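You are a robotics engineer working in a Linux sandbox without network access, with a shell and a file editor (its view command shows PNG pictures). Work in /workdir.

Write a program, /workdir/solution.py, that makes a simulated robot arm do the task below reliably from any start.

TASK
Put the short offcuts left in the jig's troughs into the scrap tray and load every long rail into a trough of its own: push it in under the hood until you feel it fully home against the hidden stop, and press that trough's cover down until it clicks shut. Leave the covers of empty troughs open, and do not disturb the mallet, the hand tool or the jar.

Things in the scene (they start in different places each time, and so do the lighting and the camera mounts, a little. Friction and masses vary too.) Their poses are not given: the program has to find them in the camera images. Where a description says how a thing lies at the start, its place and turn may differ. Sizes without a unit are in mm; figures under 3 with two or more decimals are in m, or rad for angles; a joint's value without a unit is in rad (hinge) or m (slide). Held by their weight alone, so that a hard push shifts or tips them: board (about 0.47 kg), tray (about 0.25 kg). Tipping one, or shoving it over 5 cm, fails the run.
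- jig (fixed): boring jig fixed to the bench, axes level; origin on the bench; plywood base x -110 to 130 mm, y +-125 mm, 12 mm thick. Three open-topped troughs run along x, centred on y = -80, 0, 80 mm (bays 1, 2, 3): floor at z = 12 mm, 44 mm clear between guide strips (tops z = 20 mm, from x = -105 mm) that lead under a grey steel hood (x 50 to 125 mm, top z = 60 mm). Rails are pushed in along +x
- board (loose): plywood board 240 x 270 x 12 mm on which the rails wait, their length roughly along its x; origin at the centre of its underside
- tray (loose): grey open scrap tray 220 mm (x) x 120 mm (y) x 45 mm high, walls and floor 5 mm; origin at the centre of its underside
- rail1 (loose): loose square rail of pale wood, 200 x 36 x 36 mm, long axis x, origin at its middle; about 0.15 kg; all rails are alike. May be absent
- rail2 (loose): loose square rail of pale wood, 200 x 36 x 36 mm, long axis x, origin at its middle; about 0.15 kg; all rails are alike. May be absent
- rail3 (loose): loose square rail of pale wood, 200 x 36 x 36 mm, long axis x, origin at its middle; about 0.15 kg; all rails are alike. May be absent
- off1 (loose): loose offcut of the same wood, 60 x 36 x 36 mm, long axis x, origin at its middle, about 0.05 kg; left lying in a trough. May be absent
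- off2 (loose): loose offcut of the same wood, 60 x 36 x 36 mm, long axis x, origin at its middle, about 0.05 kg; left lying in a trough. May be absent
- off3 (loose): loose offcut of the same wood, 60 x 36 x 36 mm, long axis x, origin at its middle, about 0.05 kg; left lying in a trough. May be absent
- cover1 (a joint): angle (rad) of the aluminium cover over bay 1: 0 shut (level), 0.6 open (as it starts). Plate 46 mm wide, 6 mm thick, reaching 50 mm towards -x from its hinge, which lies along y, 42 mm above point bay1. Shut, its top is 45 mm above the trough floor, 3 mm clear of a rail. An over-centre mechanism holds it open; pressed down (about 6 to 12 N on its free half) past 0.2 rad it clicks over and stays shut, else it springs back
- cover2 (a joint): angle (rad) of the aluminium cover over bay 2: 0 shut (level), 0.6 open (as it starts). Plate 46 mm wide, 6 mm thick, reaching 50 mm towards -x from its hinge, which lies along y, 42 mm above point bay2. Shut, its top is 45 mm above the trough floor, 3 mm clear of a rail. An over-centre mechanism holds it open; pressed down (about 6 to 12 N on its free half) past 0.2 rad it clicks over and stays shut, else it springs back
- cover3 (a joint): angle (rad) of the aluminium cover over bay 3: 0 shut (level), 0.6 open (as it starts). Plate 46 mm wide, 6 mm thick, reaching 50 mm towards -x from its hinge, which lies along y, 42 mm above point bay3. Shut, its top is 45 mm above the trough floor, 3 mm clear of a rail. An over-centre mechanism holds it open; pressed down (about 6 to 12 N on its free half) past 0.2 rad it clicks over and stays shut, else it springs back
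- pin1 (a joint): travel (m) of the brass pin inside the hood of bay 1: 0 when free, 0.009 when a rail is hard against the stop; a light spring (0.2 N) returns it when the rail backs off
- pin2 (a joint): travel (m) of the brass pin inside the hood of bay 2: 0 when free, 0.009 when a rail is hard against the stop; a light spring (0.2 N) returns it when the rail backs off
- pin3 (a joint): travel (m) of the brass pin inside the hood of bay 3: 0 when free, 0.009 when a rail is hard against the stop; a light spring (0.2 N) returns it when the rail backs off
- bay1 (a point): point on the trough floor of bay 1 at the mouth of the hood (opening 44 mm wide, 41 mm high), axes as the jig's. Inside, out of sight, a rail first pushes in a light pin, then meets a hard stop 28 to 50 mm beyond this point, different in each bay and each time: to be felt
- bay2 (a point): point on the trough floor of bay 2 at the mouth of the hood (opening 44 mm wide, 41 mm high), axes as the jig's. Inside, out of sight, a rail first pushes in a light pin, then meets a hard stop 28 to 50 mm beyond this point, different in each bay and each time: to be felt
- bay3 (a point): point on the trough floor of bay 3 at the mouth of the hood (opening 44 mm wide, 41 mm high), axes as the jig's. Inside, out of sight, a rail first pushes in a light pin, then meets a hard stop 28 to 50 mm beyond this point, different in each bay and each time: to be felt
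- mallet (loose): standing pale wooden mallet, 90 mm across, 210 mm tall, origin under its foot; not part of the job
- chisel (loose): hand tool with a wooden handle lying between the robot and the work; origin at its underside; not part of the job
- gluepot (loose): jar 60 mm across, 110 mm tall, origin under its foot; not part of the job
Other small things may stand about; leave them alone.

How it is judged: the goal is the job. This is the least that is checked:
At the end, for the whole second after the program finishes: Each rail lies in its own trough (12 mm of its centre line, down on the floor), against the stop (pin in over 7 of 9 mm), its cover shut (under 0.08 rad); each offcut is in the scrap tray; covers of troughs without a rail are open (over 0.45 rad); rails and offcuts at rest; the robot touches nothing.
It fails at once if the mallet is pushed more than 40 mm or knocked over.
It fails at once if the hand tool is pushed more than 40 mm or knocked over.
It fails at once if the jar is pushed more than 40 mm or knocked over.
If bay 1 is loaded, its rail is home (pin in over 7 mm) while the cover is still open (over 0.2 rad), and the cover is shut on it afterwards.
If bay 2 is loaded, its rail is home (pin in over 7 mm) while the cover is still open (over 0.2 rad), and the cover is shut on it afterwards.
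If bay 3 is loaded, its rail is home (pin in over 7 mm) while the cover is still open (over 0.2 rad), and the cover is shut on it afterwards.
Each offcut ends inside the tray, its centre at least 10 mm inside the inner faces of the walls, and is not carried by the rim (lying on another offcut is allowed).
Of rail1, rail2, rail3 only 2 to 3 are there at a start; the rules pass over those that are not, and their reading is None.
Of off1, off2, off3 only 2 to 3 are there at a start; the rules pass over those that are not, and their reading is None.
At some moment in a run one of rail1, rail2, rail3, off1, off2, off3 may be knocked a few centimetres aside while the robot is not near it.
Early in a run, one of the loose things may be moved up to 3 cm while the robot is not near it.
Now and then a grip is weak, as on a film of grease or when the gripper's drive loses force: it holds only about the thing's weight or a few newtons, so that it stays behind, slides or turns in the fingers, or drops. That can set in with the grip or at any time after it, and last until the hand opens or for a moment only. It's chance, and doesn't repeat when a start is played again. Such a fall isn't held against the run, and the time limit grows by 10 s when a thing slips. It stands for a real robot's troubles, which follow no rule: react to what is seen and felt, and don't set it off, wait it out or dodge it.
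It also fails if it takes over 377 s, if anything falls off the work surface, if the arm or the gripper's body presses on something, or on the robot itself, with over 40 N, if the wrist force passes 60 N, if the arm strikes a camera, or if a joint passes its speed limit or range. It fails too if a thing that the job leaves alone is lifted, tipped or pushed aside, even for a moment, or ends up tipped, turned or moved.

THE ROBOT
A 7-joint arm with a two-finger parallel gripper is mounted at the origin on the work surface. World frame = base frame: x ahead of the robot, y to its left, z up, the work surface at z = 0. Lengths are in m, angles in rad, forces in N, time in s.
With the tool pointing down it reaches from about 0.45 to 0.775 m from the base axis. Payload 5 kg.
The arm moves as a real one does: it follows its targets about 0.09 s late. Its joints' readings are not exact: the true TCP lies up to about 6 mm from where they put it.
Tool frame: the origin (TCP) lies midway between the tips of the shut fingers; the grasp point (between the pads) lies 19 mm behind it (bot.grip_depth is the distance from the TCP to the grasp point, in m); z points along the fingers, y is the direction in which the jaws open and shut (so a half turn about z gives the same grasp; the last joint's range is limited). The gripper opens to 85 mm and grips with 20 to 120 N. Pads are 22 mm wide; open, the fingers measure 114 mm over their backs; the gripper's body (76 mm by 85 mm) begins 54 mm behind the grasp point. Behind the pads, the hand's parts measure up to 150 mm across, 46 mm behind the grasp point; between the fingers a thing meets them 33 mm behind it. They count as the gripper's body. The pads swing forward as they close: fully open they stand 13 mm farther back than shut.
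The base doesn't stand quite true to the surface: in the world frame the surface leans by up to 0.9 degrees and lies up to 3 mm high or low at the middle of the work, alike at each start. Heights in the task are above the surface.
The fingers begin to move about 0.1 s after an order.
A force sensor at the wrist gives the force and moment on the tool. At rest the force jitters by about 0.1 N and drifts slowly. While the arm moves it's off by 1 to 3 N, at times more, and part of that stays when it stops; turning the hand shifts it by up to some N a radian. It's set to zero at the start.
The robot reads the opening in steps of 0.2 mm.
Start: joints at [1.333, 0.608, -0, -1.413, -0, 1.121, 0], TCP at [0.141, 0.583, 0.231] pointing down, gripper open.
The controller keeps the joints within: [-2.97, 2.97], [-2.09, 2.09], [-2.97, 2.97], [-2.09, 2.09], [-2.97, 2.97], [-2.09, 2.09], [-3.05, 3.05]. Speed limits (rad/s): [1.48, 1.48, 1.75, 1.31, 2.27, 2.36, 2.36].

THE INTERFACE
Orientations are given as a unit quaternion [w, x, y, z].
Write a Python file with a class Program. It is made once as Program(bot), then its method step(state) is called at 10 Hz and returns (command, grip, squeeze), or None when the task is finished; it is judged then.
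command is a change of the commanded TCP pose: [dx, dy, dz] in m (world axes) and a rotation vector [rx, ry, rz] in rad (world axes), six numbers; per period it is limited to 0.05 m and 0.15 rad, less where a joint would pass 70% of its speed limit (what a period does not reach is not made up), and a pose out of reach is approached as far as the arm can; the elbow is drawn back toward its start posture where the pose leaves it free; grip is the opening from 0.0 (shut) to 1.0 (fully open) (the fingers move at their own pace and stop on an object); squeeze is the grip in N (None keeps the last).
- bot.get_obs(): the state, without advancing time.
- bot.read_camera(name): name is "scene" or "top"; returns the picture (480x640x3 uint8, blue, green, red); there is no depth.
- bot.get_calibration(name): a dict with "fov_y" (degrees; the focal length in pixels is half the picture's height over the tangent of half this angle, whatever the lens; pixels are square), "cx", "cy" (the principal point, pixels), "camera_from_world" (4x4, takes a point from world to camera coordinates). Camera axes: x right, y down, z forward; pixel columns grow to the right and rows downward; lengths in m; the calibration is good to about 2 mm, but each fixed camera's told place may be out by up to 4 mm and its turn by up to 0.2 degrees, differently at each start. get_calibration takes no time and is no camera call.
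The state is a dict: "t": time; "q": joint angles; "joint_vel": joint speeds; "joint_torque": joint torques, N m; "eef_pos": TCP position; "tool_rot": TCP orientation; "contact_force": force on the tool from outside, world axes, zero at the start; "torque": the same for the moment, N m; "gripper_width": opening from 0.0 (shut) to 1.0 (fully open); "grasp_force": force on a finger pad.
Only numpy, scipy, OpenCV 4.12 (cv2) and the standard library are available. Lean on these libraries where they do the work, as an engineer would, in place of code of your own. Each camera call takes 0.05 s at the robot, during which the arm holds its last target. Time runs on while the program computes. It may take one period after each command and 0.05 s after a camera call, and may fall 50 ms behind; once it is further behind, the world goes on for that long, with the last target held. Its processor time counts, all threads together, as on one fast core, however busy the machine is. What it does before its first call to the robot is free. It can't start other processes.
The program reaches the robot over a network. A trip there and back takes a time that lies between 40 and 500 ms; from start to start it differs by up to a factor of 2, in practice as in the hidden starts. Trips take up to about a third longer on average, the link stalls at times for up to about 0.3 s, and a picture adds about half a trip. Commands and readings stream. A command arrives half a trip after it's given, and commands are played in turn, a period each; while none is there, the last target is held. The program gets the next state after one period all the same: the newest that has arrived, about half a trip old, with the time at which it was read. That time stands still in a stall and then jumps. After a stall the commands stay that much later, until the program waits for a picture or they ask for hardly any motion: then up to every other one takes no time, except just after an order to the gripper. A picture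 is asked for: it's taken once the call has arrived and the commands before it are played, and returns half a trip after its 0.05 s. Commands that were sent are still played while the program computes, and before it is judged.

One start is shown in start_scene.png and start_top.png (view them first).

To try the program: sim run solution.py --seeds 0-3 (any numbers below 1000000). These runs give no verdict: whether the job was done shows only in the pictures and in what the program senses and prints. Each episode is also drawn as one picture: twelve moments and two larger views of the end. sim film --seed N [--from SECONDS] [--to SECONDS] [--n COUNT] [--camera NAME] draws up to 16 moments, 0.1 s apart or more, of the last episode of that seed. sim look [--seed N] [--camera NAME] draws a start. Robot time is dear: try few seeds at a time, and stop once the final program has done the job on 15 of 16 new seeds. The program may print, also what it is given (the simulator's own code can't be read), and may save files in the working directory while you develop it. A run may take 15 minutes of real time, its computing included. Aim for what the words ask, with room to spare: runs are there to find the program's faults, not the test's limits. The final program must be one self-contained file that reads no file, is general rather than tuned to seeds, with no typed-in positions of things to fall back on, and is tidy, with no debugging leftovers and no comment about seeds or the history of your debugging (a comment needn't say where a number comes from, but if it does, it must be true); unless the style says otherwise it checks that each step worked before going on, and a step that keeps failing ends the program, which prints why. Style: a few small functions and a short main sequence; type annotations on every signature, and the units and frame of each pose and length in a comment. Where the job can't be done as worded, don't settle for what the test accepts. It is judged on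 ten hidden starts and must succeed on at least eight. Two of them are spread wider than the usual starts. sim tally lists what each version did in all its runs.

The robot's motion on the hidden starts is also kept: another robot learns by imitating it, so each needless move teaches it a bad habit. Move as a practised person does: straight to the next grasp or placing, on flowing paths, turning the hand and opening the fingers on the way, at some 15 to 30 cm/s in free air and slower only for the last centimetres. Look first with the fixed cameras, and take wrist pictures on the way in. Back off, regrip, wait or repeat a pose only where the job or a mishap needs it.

View /workdir/start_scene.png

View /workdir/start_top.png

```bash
cd /workdir; ls -la; sim --help; sim run --help; sim look --help; sim film --help; nproc; python3 -V
```

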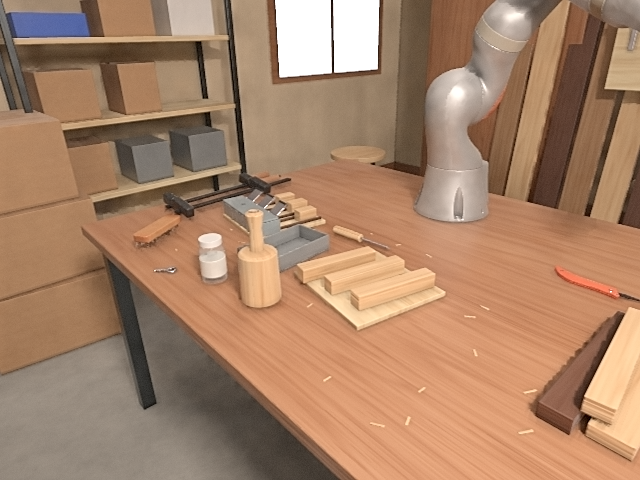

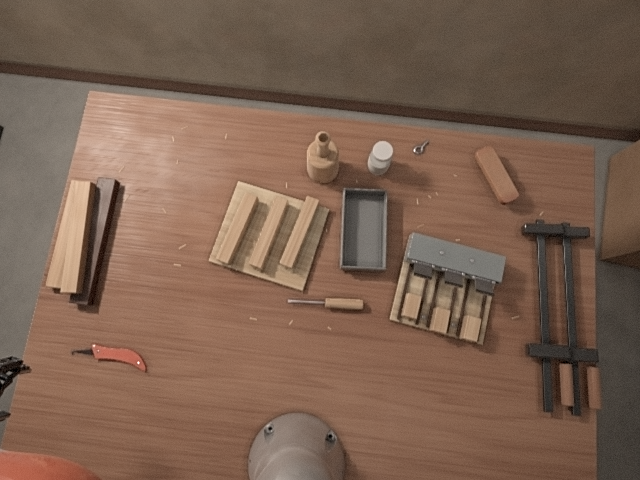

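```text
total 840
drwxr-xr-x  3 agent agent   4096 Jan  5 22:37 .
drwxr-xr-x 23 root  root    4096 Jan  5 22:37 ..
drwxr-xr-x  2 agent agent   4096 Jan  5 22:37 pics
-rw-r--r--  1 agent agent 418437 Jan  1  1970 start_scene.png
-rw-r--r--  1 agent agent 424339 Jan  1  1970 start_top.png
usage: sim [-h] {run,look,film,tally} ...

positional arguments:
  {run,look,film,tally}

options:
  -h, --help            show this help message and exit
usage: sim run [-h] [--seeds SEEDS] [--film] program

positional arguments:
  program

options:
  -h, --help     show this help message and exit
  --seeds SEEDS
  --film
usage: sim look [-h] [--seed SEED] [--camera CAMERA]

options:
  -h, --help       show this help message and exit
  --seed SEED
  --camera CAMERA
usage: sim film [-h] [--seed SEED] [--from START] [--to STOP] [--n N]
                [--camera CAMERA]

options:
  -h, --help       show this help message and exit
  --seed SEED
  --from START
  --to STOP
  --n N
  --camera CAMERA
4
Python 3.13.15
```

```bash
cd /workdir; mkdir -p data; cat > grab.py <<'E'
import numpy as np, cv2, pickle, os, time
class Program:
    def __init__(s, bot):
        s.bot=bot
    def step(s, st):
        b=s.bot
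        d={'state':st}
        for n in('top','scene'):
            d[n]=b.read_camera(n); d[n+'_cal']=b.get_calibration(n); print(n,b.get_obs()['t'])
        d['top2']=b.read_camera('top')
        k=int(d['top'].astype(np.int64).sum())
        pickle.dump(d,open(f'data/g_{k}.pkl','wb'))
        print(k, d['top_cal'], d['scene_cal'], st, b.grip_depth)
        return None
E
time sim run grab.py --seeds 0-1; ls data pics
```

```text
seed 0: ran (2.35 s)
  peaks (forces smoothed over 0.04 s; joint_speed as a share of its limit): {'wrist_N': 0.03, 'joint_speed': 0.0}
  printed:
    top 0.2417
    scene 0.625
    93196114 {'fov_y': 57.8303889875426, 'cx': 320.43990636662306, 'cy': 240.7845565425252, 'camera_from_world': array([[-0.00580917, -0.99992017,  0.01122073, -0.01884738],
           [-0.98383267,  0.00370645, -0.17905178,  0.55531189],
           [ 0.1789959 , -0.01207947, -0.98377566,  1.10131343],
           [ 0.        ,  0.        ,  0.        ,  1.        ]])} {'fov_y': 56.70739300899079, 'cx': 323.8908433334272, 'cy': 236.67304903379554, 'camera_from_world': array([[-0.73375458,  0.67936956,  0.00782408,  0.40014054],
           [ 0.2887091 ,  0.322204  , -0.90157176, -0.10881998],
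           [-0.61502136, -0.65927353, -0.43255883,  1.51233515],
           [ 0.        ,  0.        ,  0.        ,  1.        ]])} {'t': 0.0, 'q': array([ 1.33299851e+00,  6.07799376e-01,  2.81228181e-06, -1.41319900e+00,
            1.26685489e-08,  1.12059597e+00,  2.85565307e-06]), 'joint_vel': array([-0.00338161, -0.00153855, -0.00235581, -0.00023612,  0.00149027,
            0.00589966,  0.00060518]), 'joint_torque': array([-4.15112869e-01, -5.81222424e+01, -6.88963394e-01,  2.40067583e+01,
           -6.63929961e-01, -2.71713213e-02,  6.26492274e-03]), 'eef_pos': array([0.14133374, 0.58310548, 0.23132183]), 'tool_rot': array([-1.13904411e-07,  7.85990943e-01,  6.18238010e-01, -1.16325262e-06]), 'contact_force': array([0., 0., 0.]), 'torque': array([-0.00446669, -0.00288922, -0.00671861]), 'grasp_force': 0.0, 'gripper_width': 1.0009953161592504} 0.0187
seed 1: ran (2.04 s)
  peaks (forces smoothed over 0.04 s; joint_speed as a share of its limit): {'wrist_N': 0.03, 'joint_speed': 0.0}
  printed:
    top 0.175
    scene 0.3833
    87127856 {'fov_y': 57.8303889875426, 'cx': 320.43990636662306, 'cy': 240.7845565425252, 'camera_from_world': array([[-0.01985896, -0.99978424,  0.00609105,  0.00172097],
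           [-0.9821688 ,  0.01836917, -0.18710161,  0.5538726 ],
           [ 0.18694935, -0.00969808, -0.98232168,  1.12199651],
           [ 0.        ,  0.        ,  0.        ,  1.        ]])} {'fov_y': 56.70739300899079, 'cx': 323.8908433334272, 'cy': 236.67304903379554, 'camera_from_world': array([[-0.71838833,  0.69560678,  0.00702927,  0.38588105],
           [ 0.28548945,  0.30402386, -0.90888133, -0.11354252],
           [-0.63436108, -0.65092295, -0.41699559,  1.49299866],
           [ 0.        ,  0.        ,  0.        ,  1.        ]])} {'t': 0.0, 'q': array([ 1.33300029e+00,  6.07801009e-01,  3.26361942e-07, -1.41320077e+00,
            5.16216106e-07,  1.12060069e+00, -6.67680804e-07]), 'joint_vel': array([-0.00290048, -0.00031665,  0.00392146,  0.00261022,  0.00190328,
            0.00340221,  0.0015478 ]), 'joint_torque': array([-4.14196609e-01, -5.81154246e+01, -6.85685808e-01,  2.40148742e+01,
           -6.57856712e-01, -2.45527916e-02,  6.15817365e-03]), 'eef_pos': array([0.14133335, 0.58310304, 0.23132021]), 'tool_rot': array([ 2.77676287e-06,  7.85990002e-01,  6.18239207e-01, -4.05682364e-06]), 'contact_force': array([0., 0., 0.]), 'torque': array([ 0.00662999, -0.01516911,  0.00448793]), 'grasp_force': 0.0, 'gripper_width': 1.0009953161592504} 0.0187
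2 run
data:
g_87127856.pkl
g_93196114.pkl

pics:

real	0m6.795s
user	0m0.034s
sys	0m0.012s
```

```bash
cd /workdir; sed -i "s/print(k, d.*/print('KEY',k)/" grab.py; sim run grab.py --seeds 0-23 > g.log; python3 - <<'E'
import re,os
t=open('g.log').read()
for s,k in re.findall(r'seed (\d+):.*?KEY (\d+)',t,re.S):
    os.rename(f'data/g_{k}.pkl',f'data/s{s}.pkl')
E
grep -E "top|scene" g.log | paste - - | head -24; ls data pics; sim tally
python3 - <<'E'
import pickle,cv2,numpy as np
for n,(x0,x1,y0,y1) in (('top',(130,570,90,390)),('scene',(90,530,110,410))):
  for h in (0,1):
    ims=[pickle.load(open(f'data/s{i}.pkl','rb'))[n][y0:y1,x0:x1] for i in range(12*h,12*h+12)]
    cv2.imwrite(f'm_{n}{h}.png',np.vstack([np.hstack(ims[i*4:i*4+4]) for i in range(3)]))
E
```

View /workdir/m_top0.png

View /workdir/m_top1.png

View /workdir/m_scene0.png

```text
    top 0.2417	    scene 0.625
    top 0.175	    scene 0.3833
    top 0.25	    scene 0.5167
    top 0.2	    scene 0.45
    top 0.2833	    scene 0.725
    top 0.4167	    scene 0.6833
    top 0.2167	    scene 0.5833
    top 0.2583	    scene 0.575
    top 0.2167	    scene 0.5
    top 0.175	    scene 0.4167
    top 0.2	    scene 0.4917
    top 0.1917	    scene 0.5333
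    top 0.225	    scene 0.6333
    top 0.1667	    scene 0.4417
    top 0.2333	    scene 0.5417
    top 0.2333	    scene 0.5583
    top 0.2833	    scene 0.625
    top 0.2417	    scene 0.6583
    top 0.2833	    scene 0.5917
    top 0.2583	    scene 0.5917
    top 0.1833	    scene 0.4167
    top 0.1917	    scene 0.5083
    top 0.2083	    scene 0.4667
    top 0.1917	    scene 0.425
data:
s0.pkl
s1.pkl
s10.pkl
s11.pkl
s12.pkl
s13.pkl
s14.pkl
s15.pkl
s16.pkl
s17.pkl
s18.pkl
s19.pkl
s2.pkl
s20.pkl
s21.pkl
s22.pkl
s23.pkl
s3.pkl
s4.pkl
s5.pkl
s6.pkl
s7.pkl
s8.pkl
s9.pkl

pics:
version 1, grab.py: 2 runs, on seeds 0-1; peak wrist force 0 N, highest fall 0 mm, largest shift of a thing to be left alone 0 mm
version 2, grab.py: 24 runs, on seeds 0-23; peak wrist force 0 N, highest fall 0 mm, largest shift of a thing to be left alone 0 mm
The program as it stands hasn't run.
```

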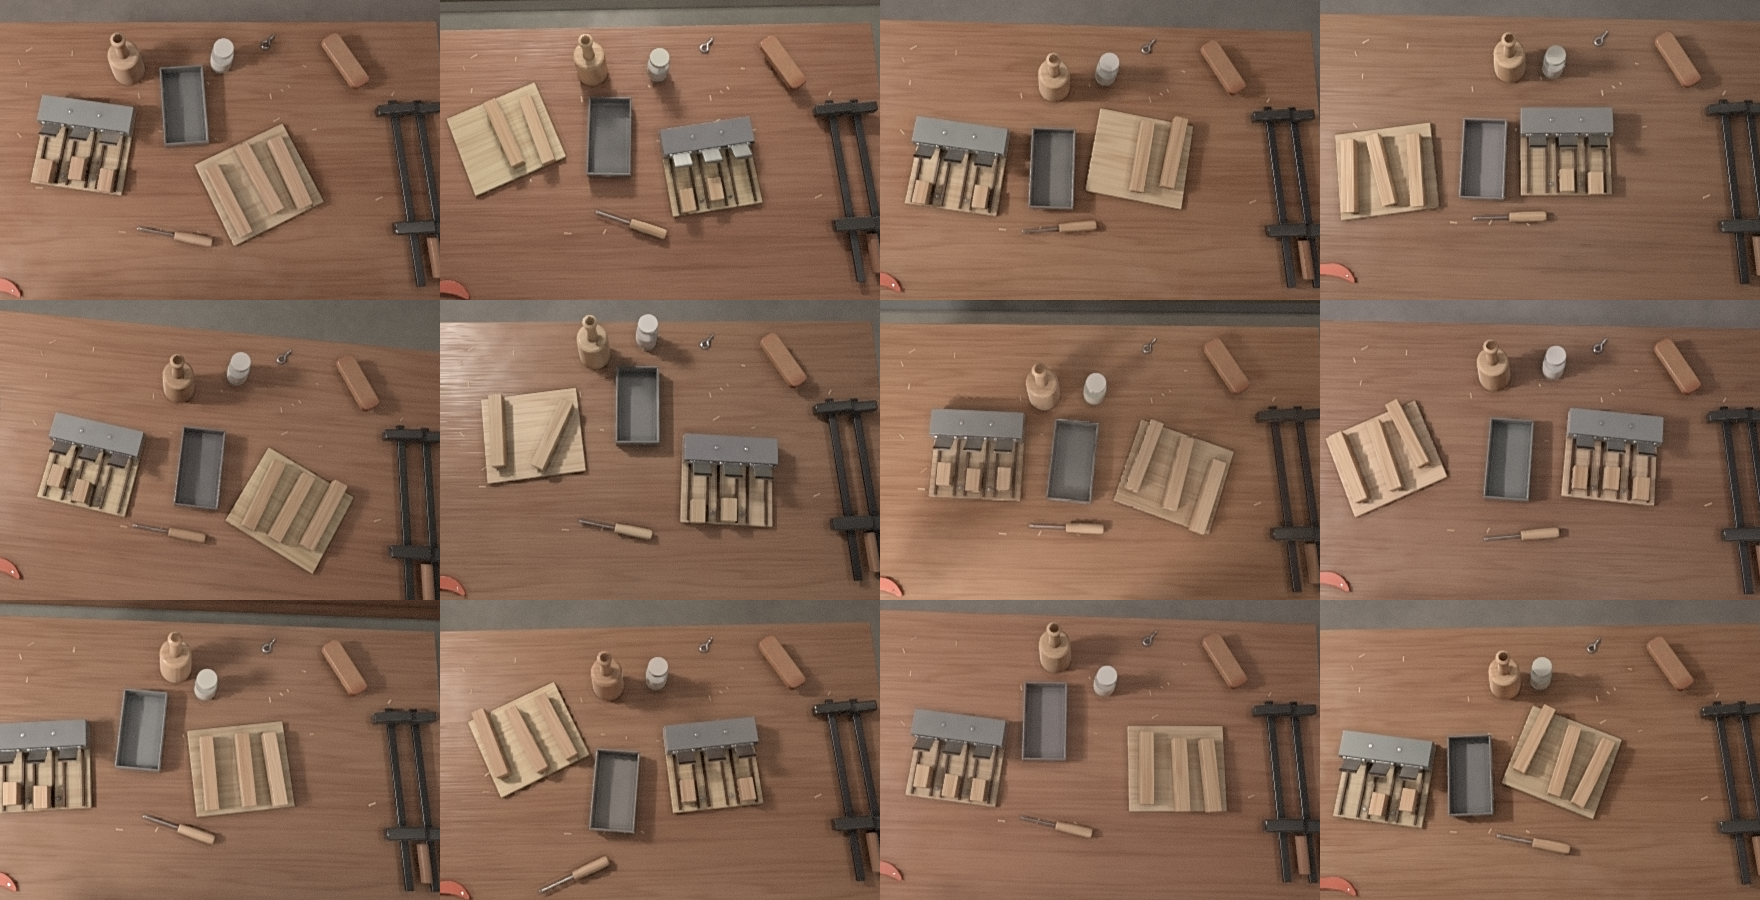

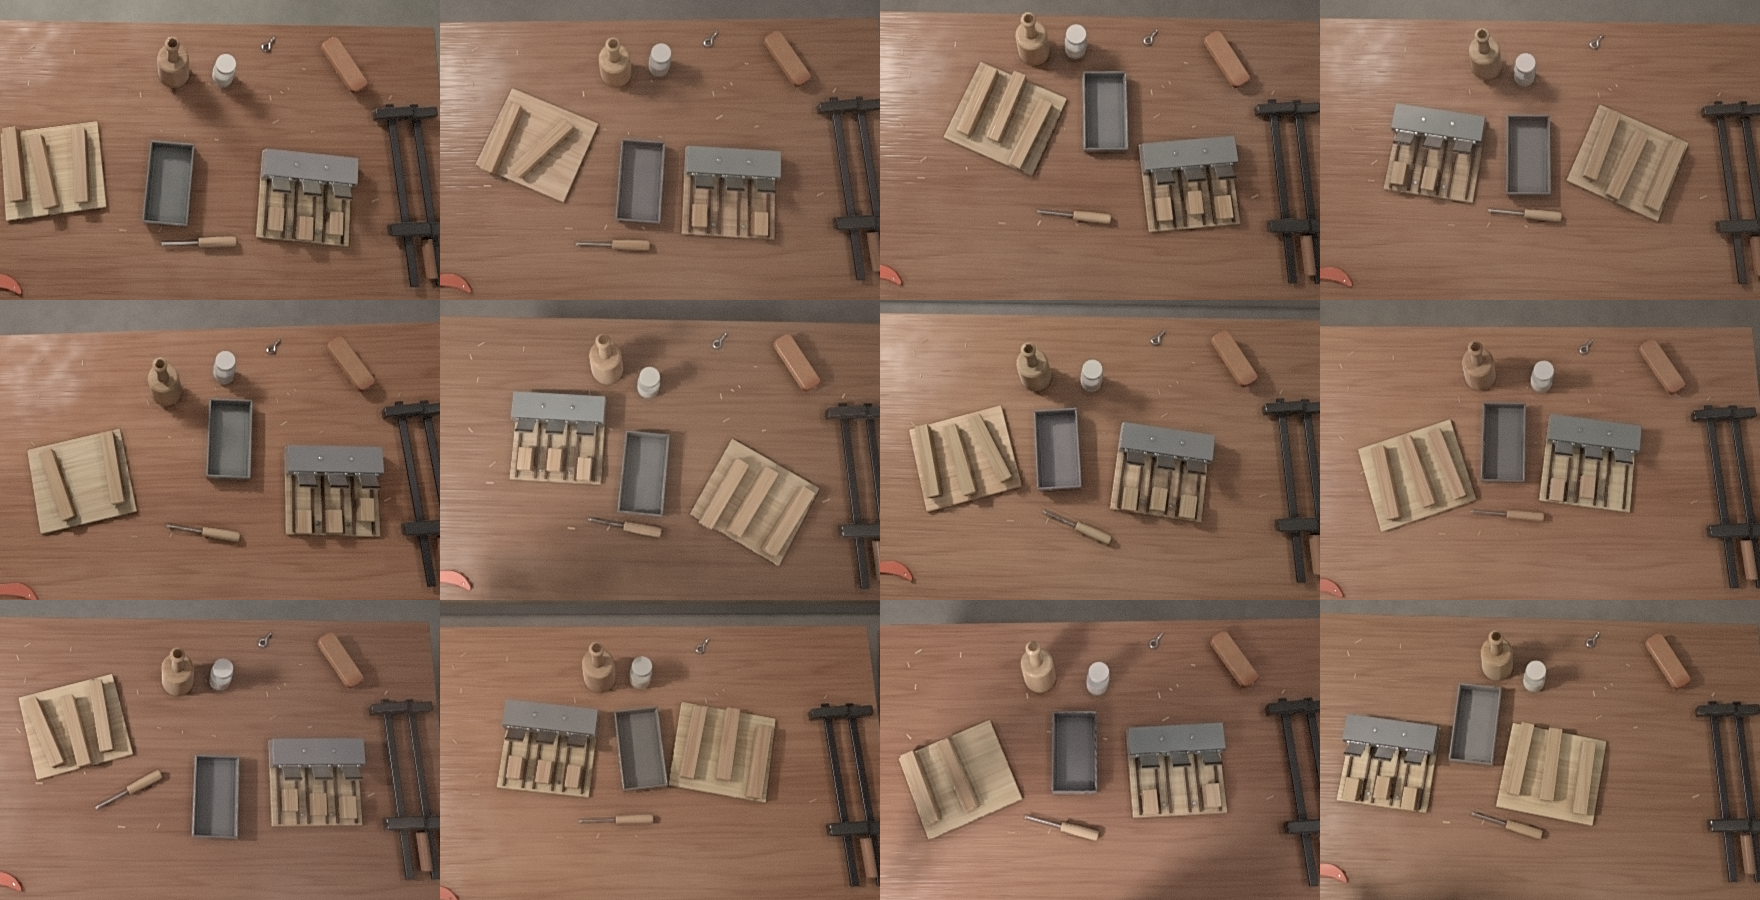

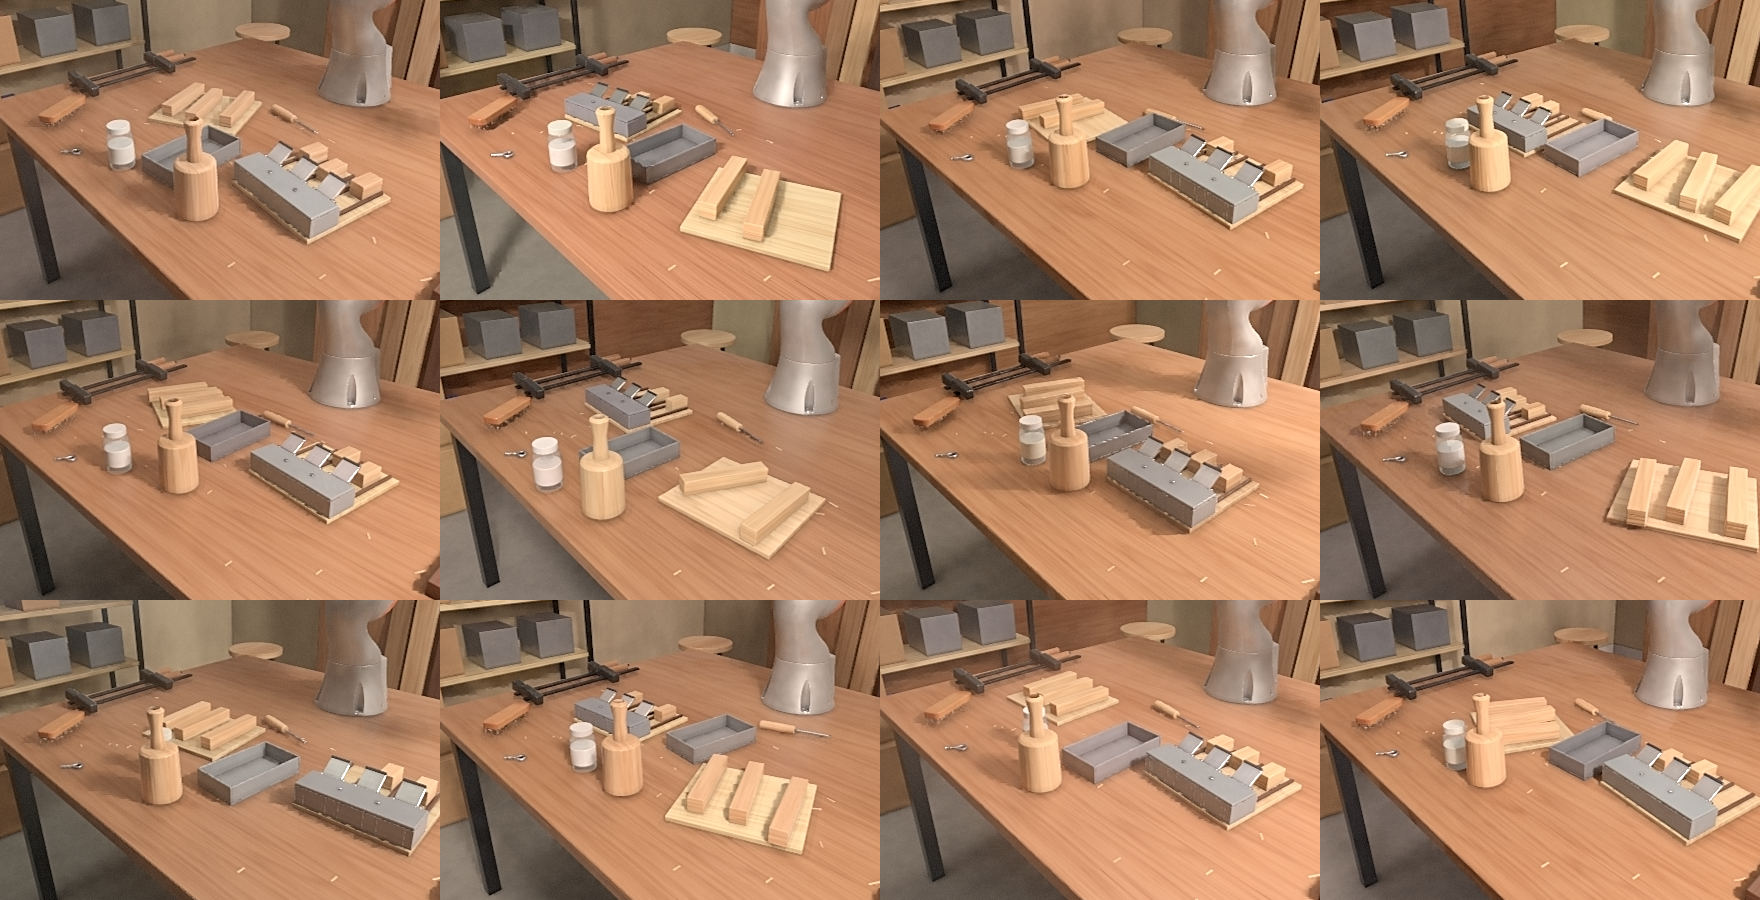

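```bash
cd /workdir; cat > ut.py <<'E'
import pickle,cv2,numpy as np
def load(i): return pickle.load(open(f'data/s{i}.pkl','rb'))
def proj(cal,P):
    T=cal['camera_from_world'];f=240/np.tan(np.radians(cal['fov_y'])/2)
    c=P@T[:3,:3].T+T[:3,3]
    return c[...,:2]/c[...,2:]*f+[cal['cx'],cal['cy']]
def rect(im,cal,z,x0=.35,x1=.9,y0=-.55,y1=.55,r=.001):
    X,Y=np.meshgrid(np.arange(x1,x0,-r),np.arange(y1,y0,-r),indexing='ij')
    uv=proj(cal,np.dstack([X,Y,X*0+z])).astype(np.float32)
    return cv2.remap(im,uv,None,cv2.INTER_CUBIC)
E
python3 - <<'E'
from ut import *
o=[rect(load(i)['top'],load(i)['top_cal'],.048,x0=.38,x1=.8,r=.0006) for i in (4,6)]
cv2.imwrite('a.png',np.vstack(o))
o=[]
for i in (4,6,13,15,5,20):
    im=load(i)['top'][140:370,120:540]
    lab=cv2.cvtColor(im.astype(np.float32)/255,cv2.COLOR_BGR2Lab)
    f=im.astype(np.float32)
    h=(f[...,1]-f[...,0])/(np.maximum(f[...,2]-f[...,0],5))
    s=(f[...,2]-f[...,0])/f[...,2].clip(1)
    g=lambda a,l,u:cv2.cvtColor(np.clip((a-l)/(u-l)*255,0,255).astype(np.uint8),cv2.COLOR_GRAY2BGR)
    o.append(np.hstack([im,g(lab[...,0],30,80),g(h,.2,.8),g(s,0,.6)]))
cv2.imwrite('b.png',np.vstack(o))
cv2.imwrite('c.png',np.vstack([cv2.resize(load(i)['scene'][220:370,290:560],None,fx=5,fy=5,interpolation=cv2.INTER_CUBIC) for i in (8,0)]))
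cv2.imwrite('d.png',np.hstack([load(0)['top'],load(0)['scene']]))
E
```

View /workdir/a.png

View /workdir/b.png

View /workdir/c.png

View /workdir/d.png

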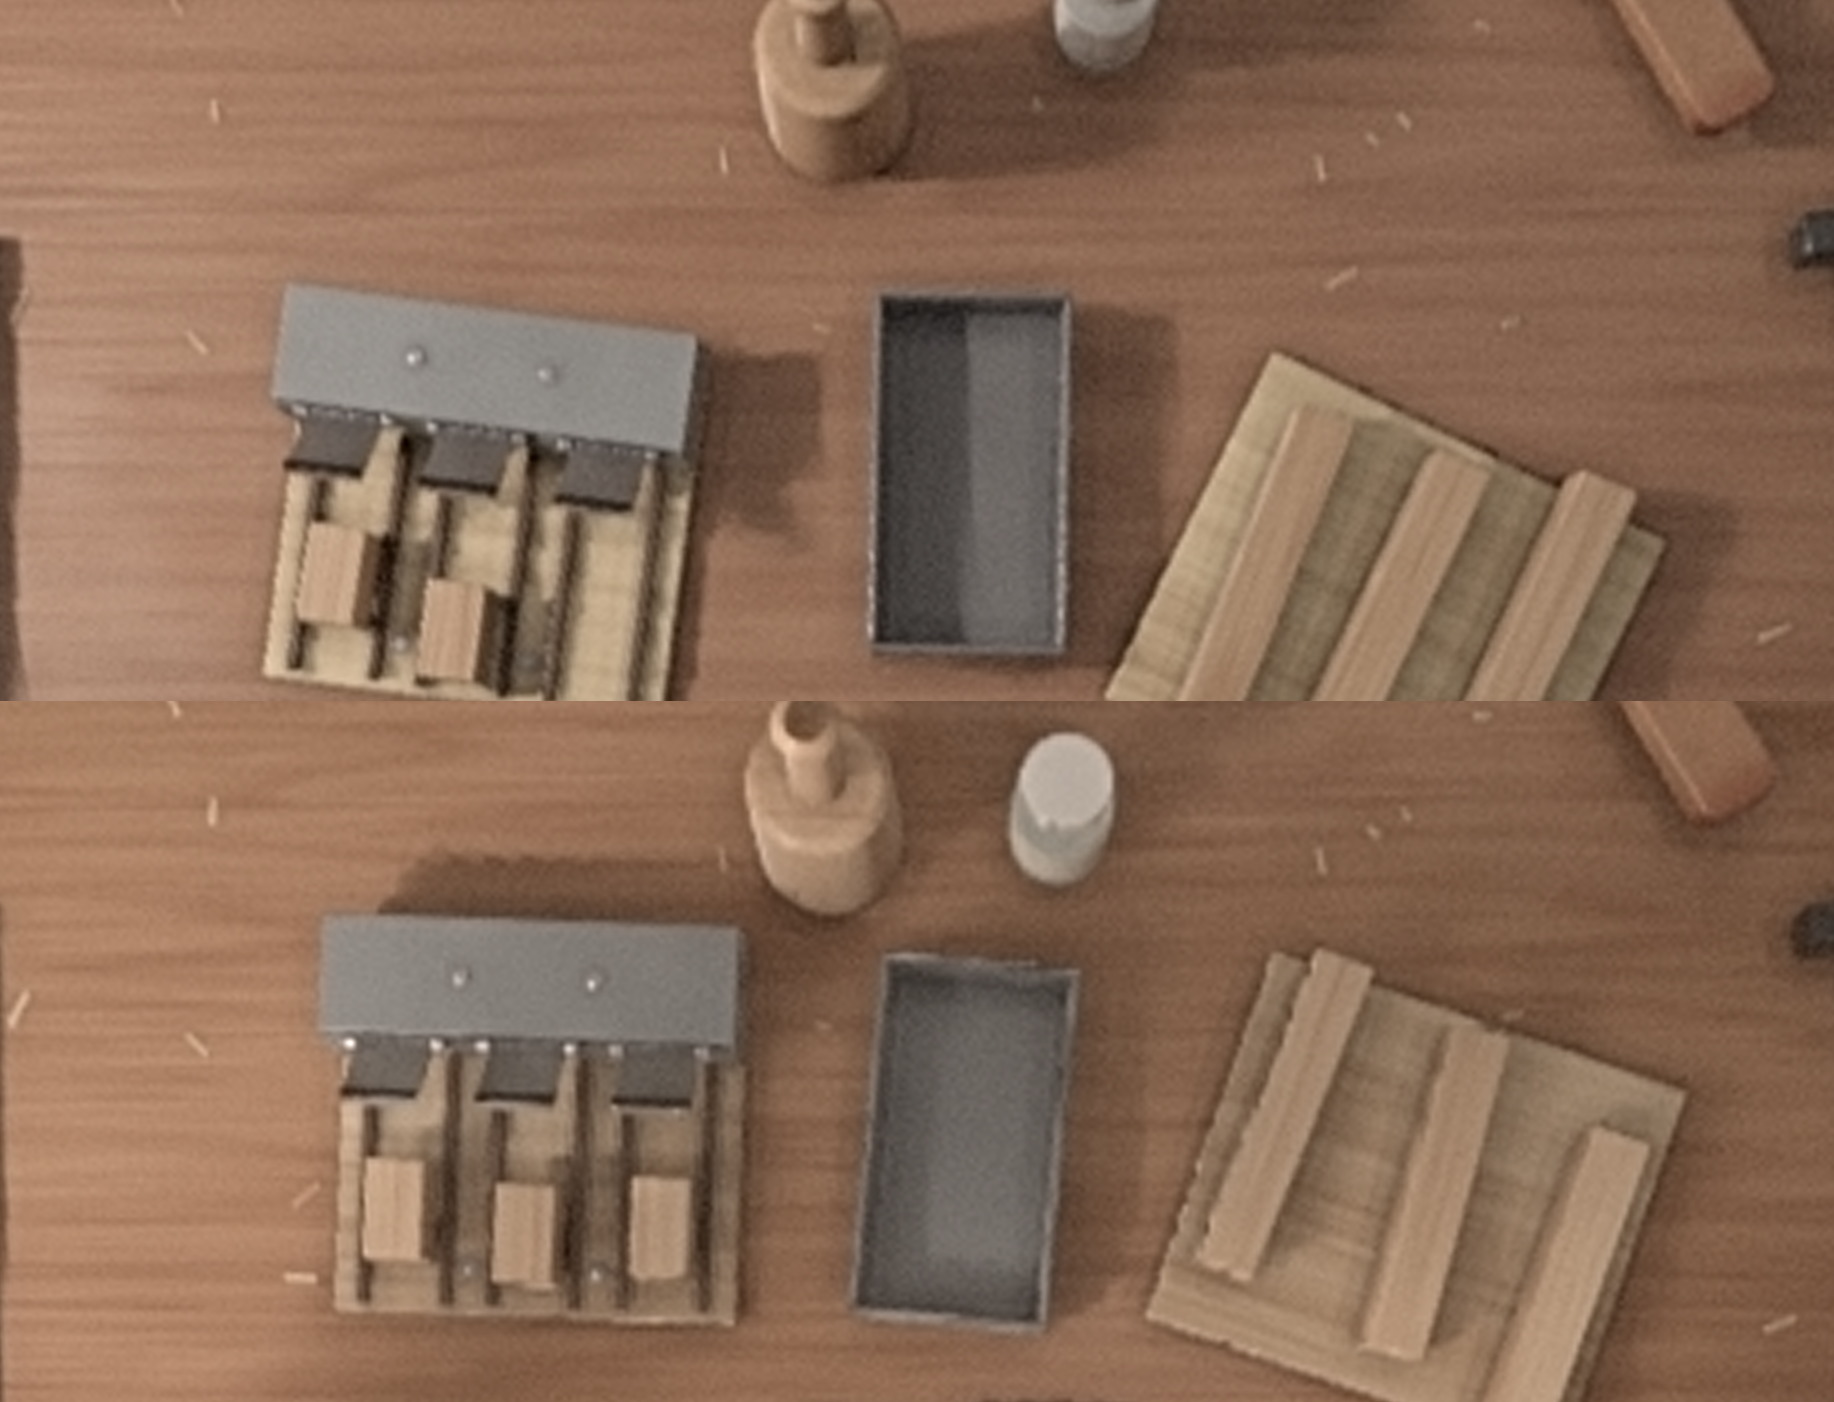

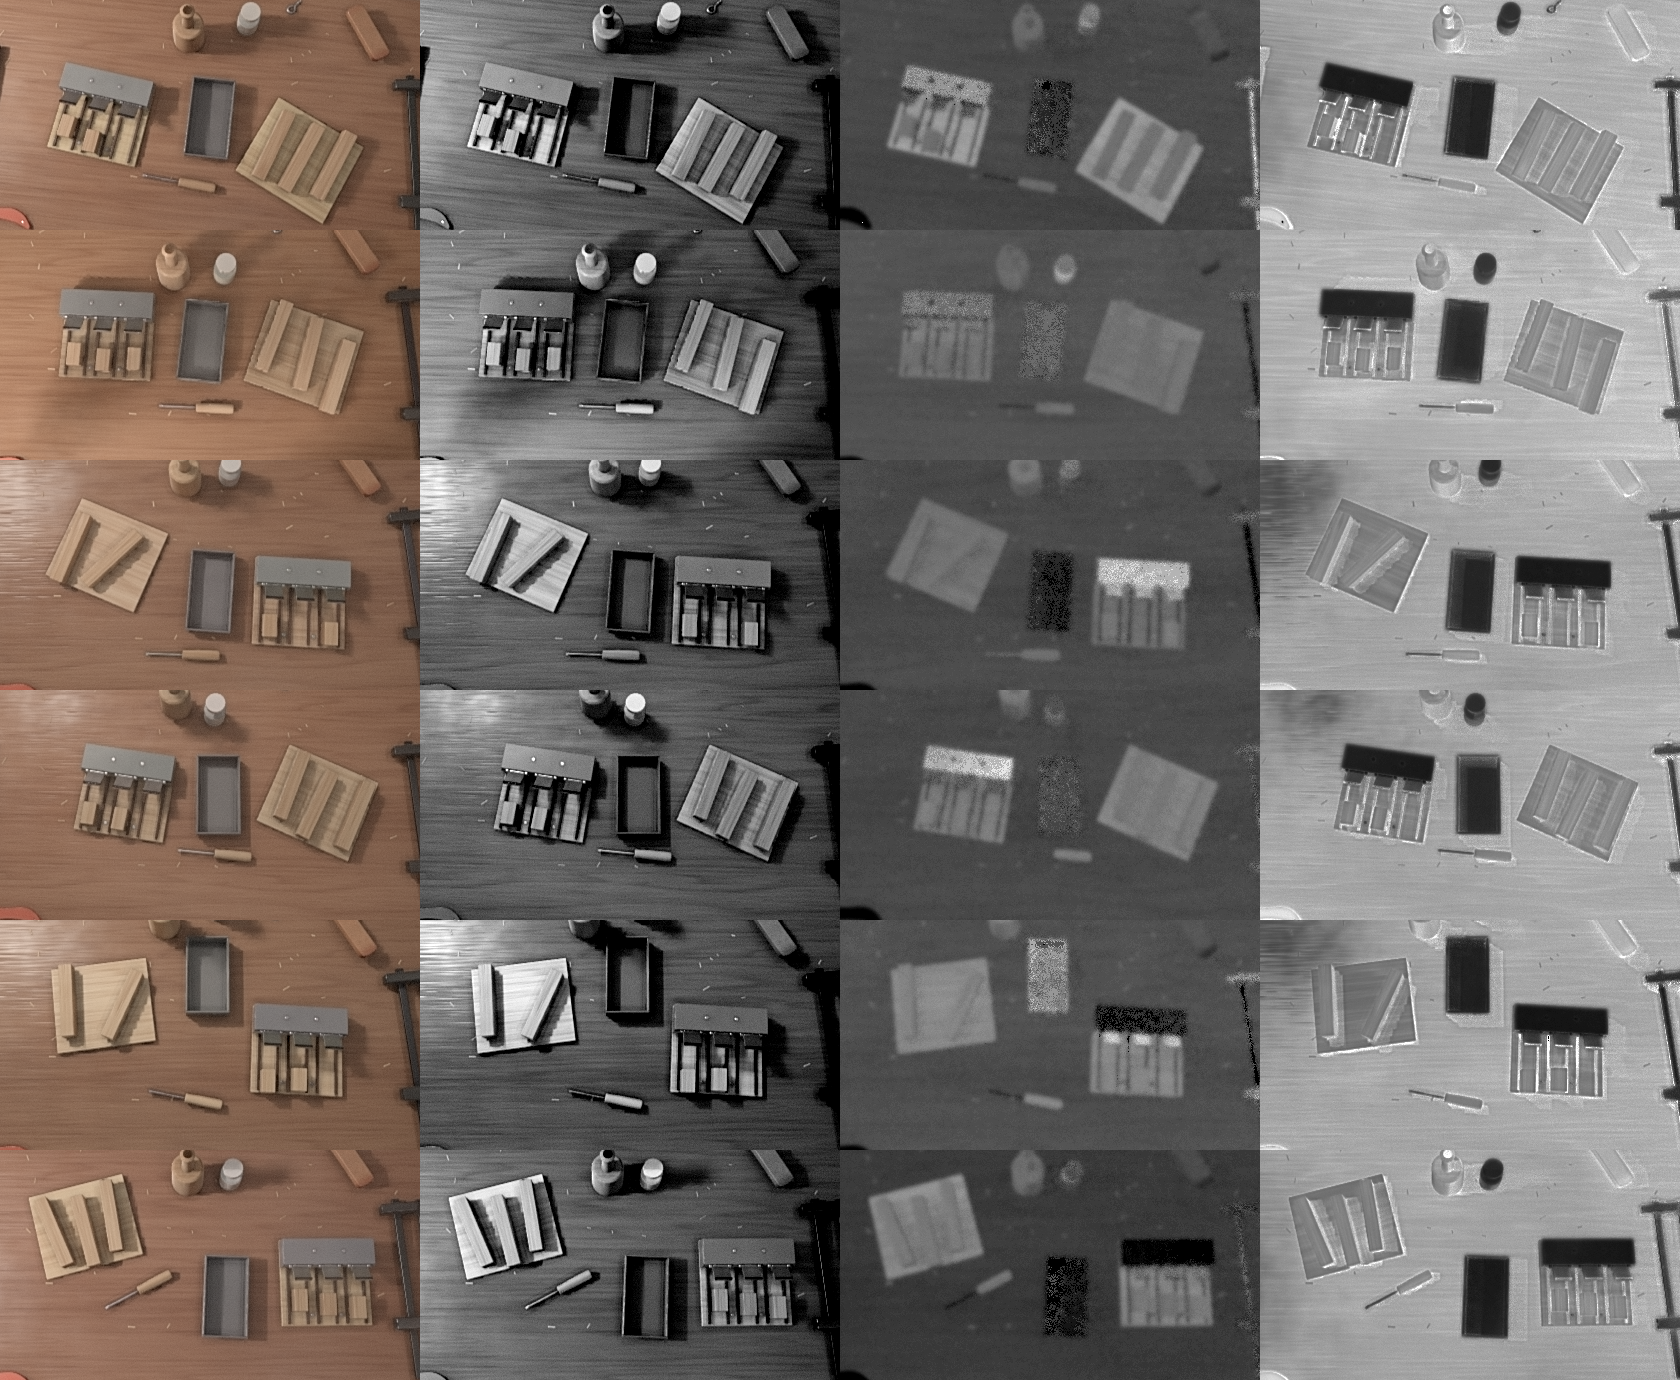

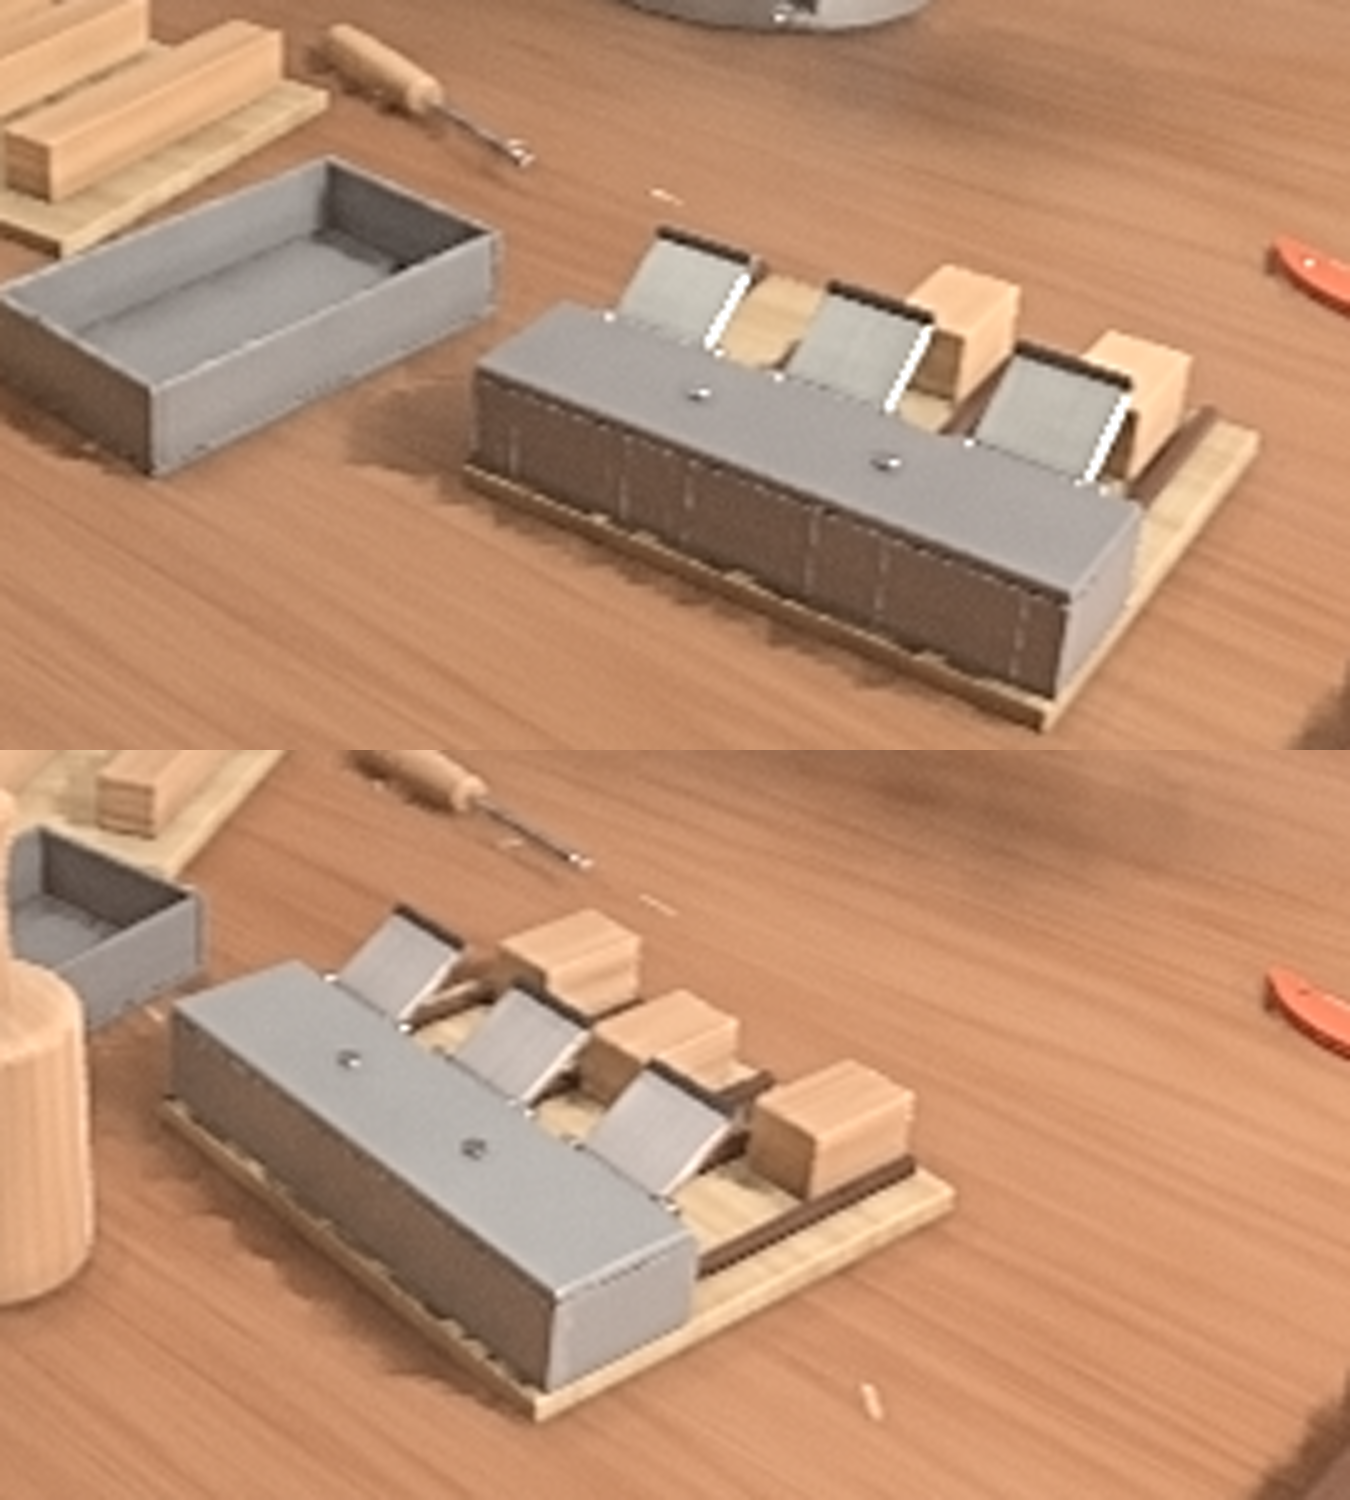

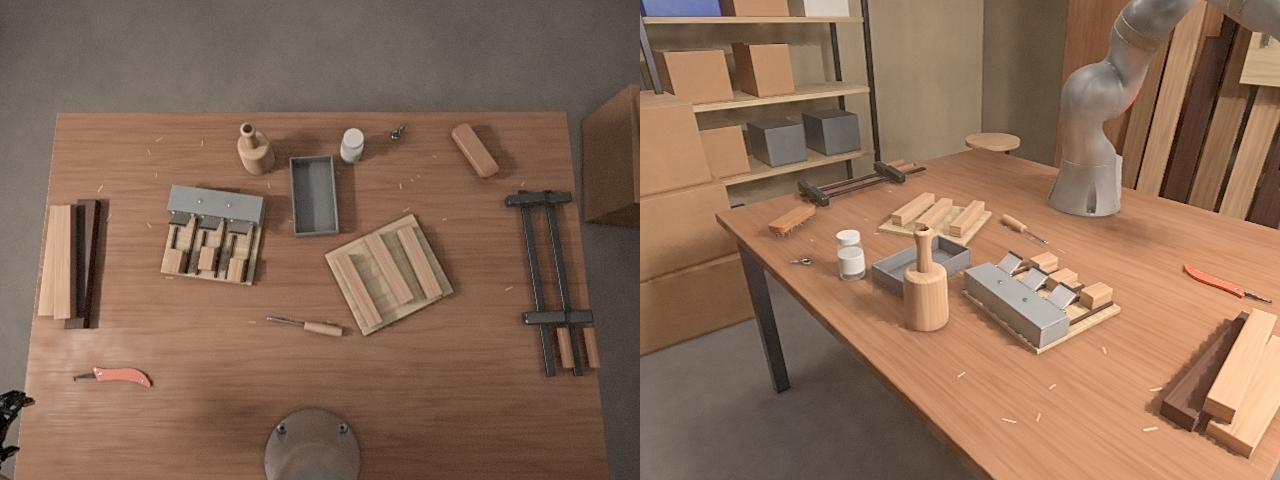

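```bash
cd /workdir; cat > lens.py <<'E'
from ut import *
from scipy.optimize import least_squares
from scipy.ndimage import map_coordinates as mc
d=load(0)
cv2.imwrite('a.png',np.vstack([np.mean([rect(load(i)[n],load(i)[n+'_cal'],0,-.3,1.1,-1,1,.002) for i in range(24)],0) for n in('top','scene')]))
def edge(d,n,a,b):
    cal=d[n+'_cal'];f=d[n].astype(float);g=cv2.GaussianBlur(f[...,2],(0,0),.8)
    P=np.linspace(a,b,150);uv=proj(cal,P);t=uv[-1]-uv[0];t/=np.hypot(*t);nn=np.array([-t[1],t[0]])
    uv=uv[(uv>12).all(1)&(uv<[628,468]).all(1)]
    s=np.arange(-9,9,.1);Q=uv[:,None]+s[:,None]*nn
    p=np.abs(np.gradient(mc(g,[Q[...,1],Q[...,0]]),axis=1));q=Q[np.arange(len(Q)),p.argmax(1)]
    F=240/np.tan(np.radians(cal['fov_y'])/2);x=(q-[cal['cx'],cal['cy']])/F
    def r(p):
        u=x*(1-p[0]*(x**2).sum(1,keepdims=True));return (u@nn-p[1]-p[2]*(u@t))*F
    o=least_squares(r,[0,np.median(x@nn),0],loss='soft_l1',f_scale=.3);o=least_squares(r,o.x,loss='cauchy',f_scale=.3)
    return round(o.x[0],3),round(np.median(abs(o.fun)),2)
def back(cal,u):
    T=np.linalg.inv(cal['camera_from_world']);F=240/np.tan(np.radians(cal['fov_y'])/2)
    r=T[:3,:3]@[(u[0]-cal['cx'])/F,(u[1]-cal['cy'])/F,1];return T[:3,3]-r*T[2,3]/r[2]
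A,B,C,D=[back(d['top_cal'],u) for u in((57,113),(567,112),(14,470),(607,470))]
print(A,B,C,D)
for i in range(10):
    d=load(i);print(*[tuple(map(float,e)) for e in (edge(d,'top',A,B),edge(d,'top',A,C),edge(d,'top',B,D),edge(d,'scene',A,B))])
E
python3 lens.py
```

View /workdir/a.png

```text
[0.94430552 0.74054037 0.        ] [ 9.47222704e-01 -7.50737661e-01  2.22044605e-16] [-0.01681973  0.74954798  0.        ] [-0.03081242 -0.74740171  0.        ]
(-0.005, 0.17) (0.174, 1.02) (-0.006, 0.16) (-0.002, 0.15)
(0.006, 0.16) (0.148, 1.0) (0.178, 2.27) (0.105, 0.76)
(0.002, 0.19) (0.008, 0.27) (-0.014, 0.17) (-0.003, 0.11)
(-0.001, 0.23) (0.013, 0.18) (-0.01, 0.17) (-0.001, 0.09)
(0.002, 0.26) (0.007, 0.18) (-0.011, 0.18) (-0.007, 0.09)
(0.001, 0.23) (0.189, 0.72) (0.131, 1.2) (0.118, 0.57)
(-0.006, 0.16) (0.186, 1.02) (-0.005, 0.22) (0.003, 0.08)
(0.009, 0.57) (0.192, 1.4) (-0.009, 0.25) (0.003, 0.17)
(-0.003, 0.13) (0.006, 0.17) (0.0, 0.14) (-0.02, 0.12)
(-0.007, 0.12) (0.22, 1.34) (-0.013, 0.22) (-0.003, 0.16)
[ WARN:0@3.660] global loadsave.cpp:1063 imwrite_ Unsupported depth image for selected encoder is fallbacked to CV_8U.
```

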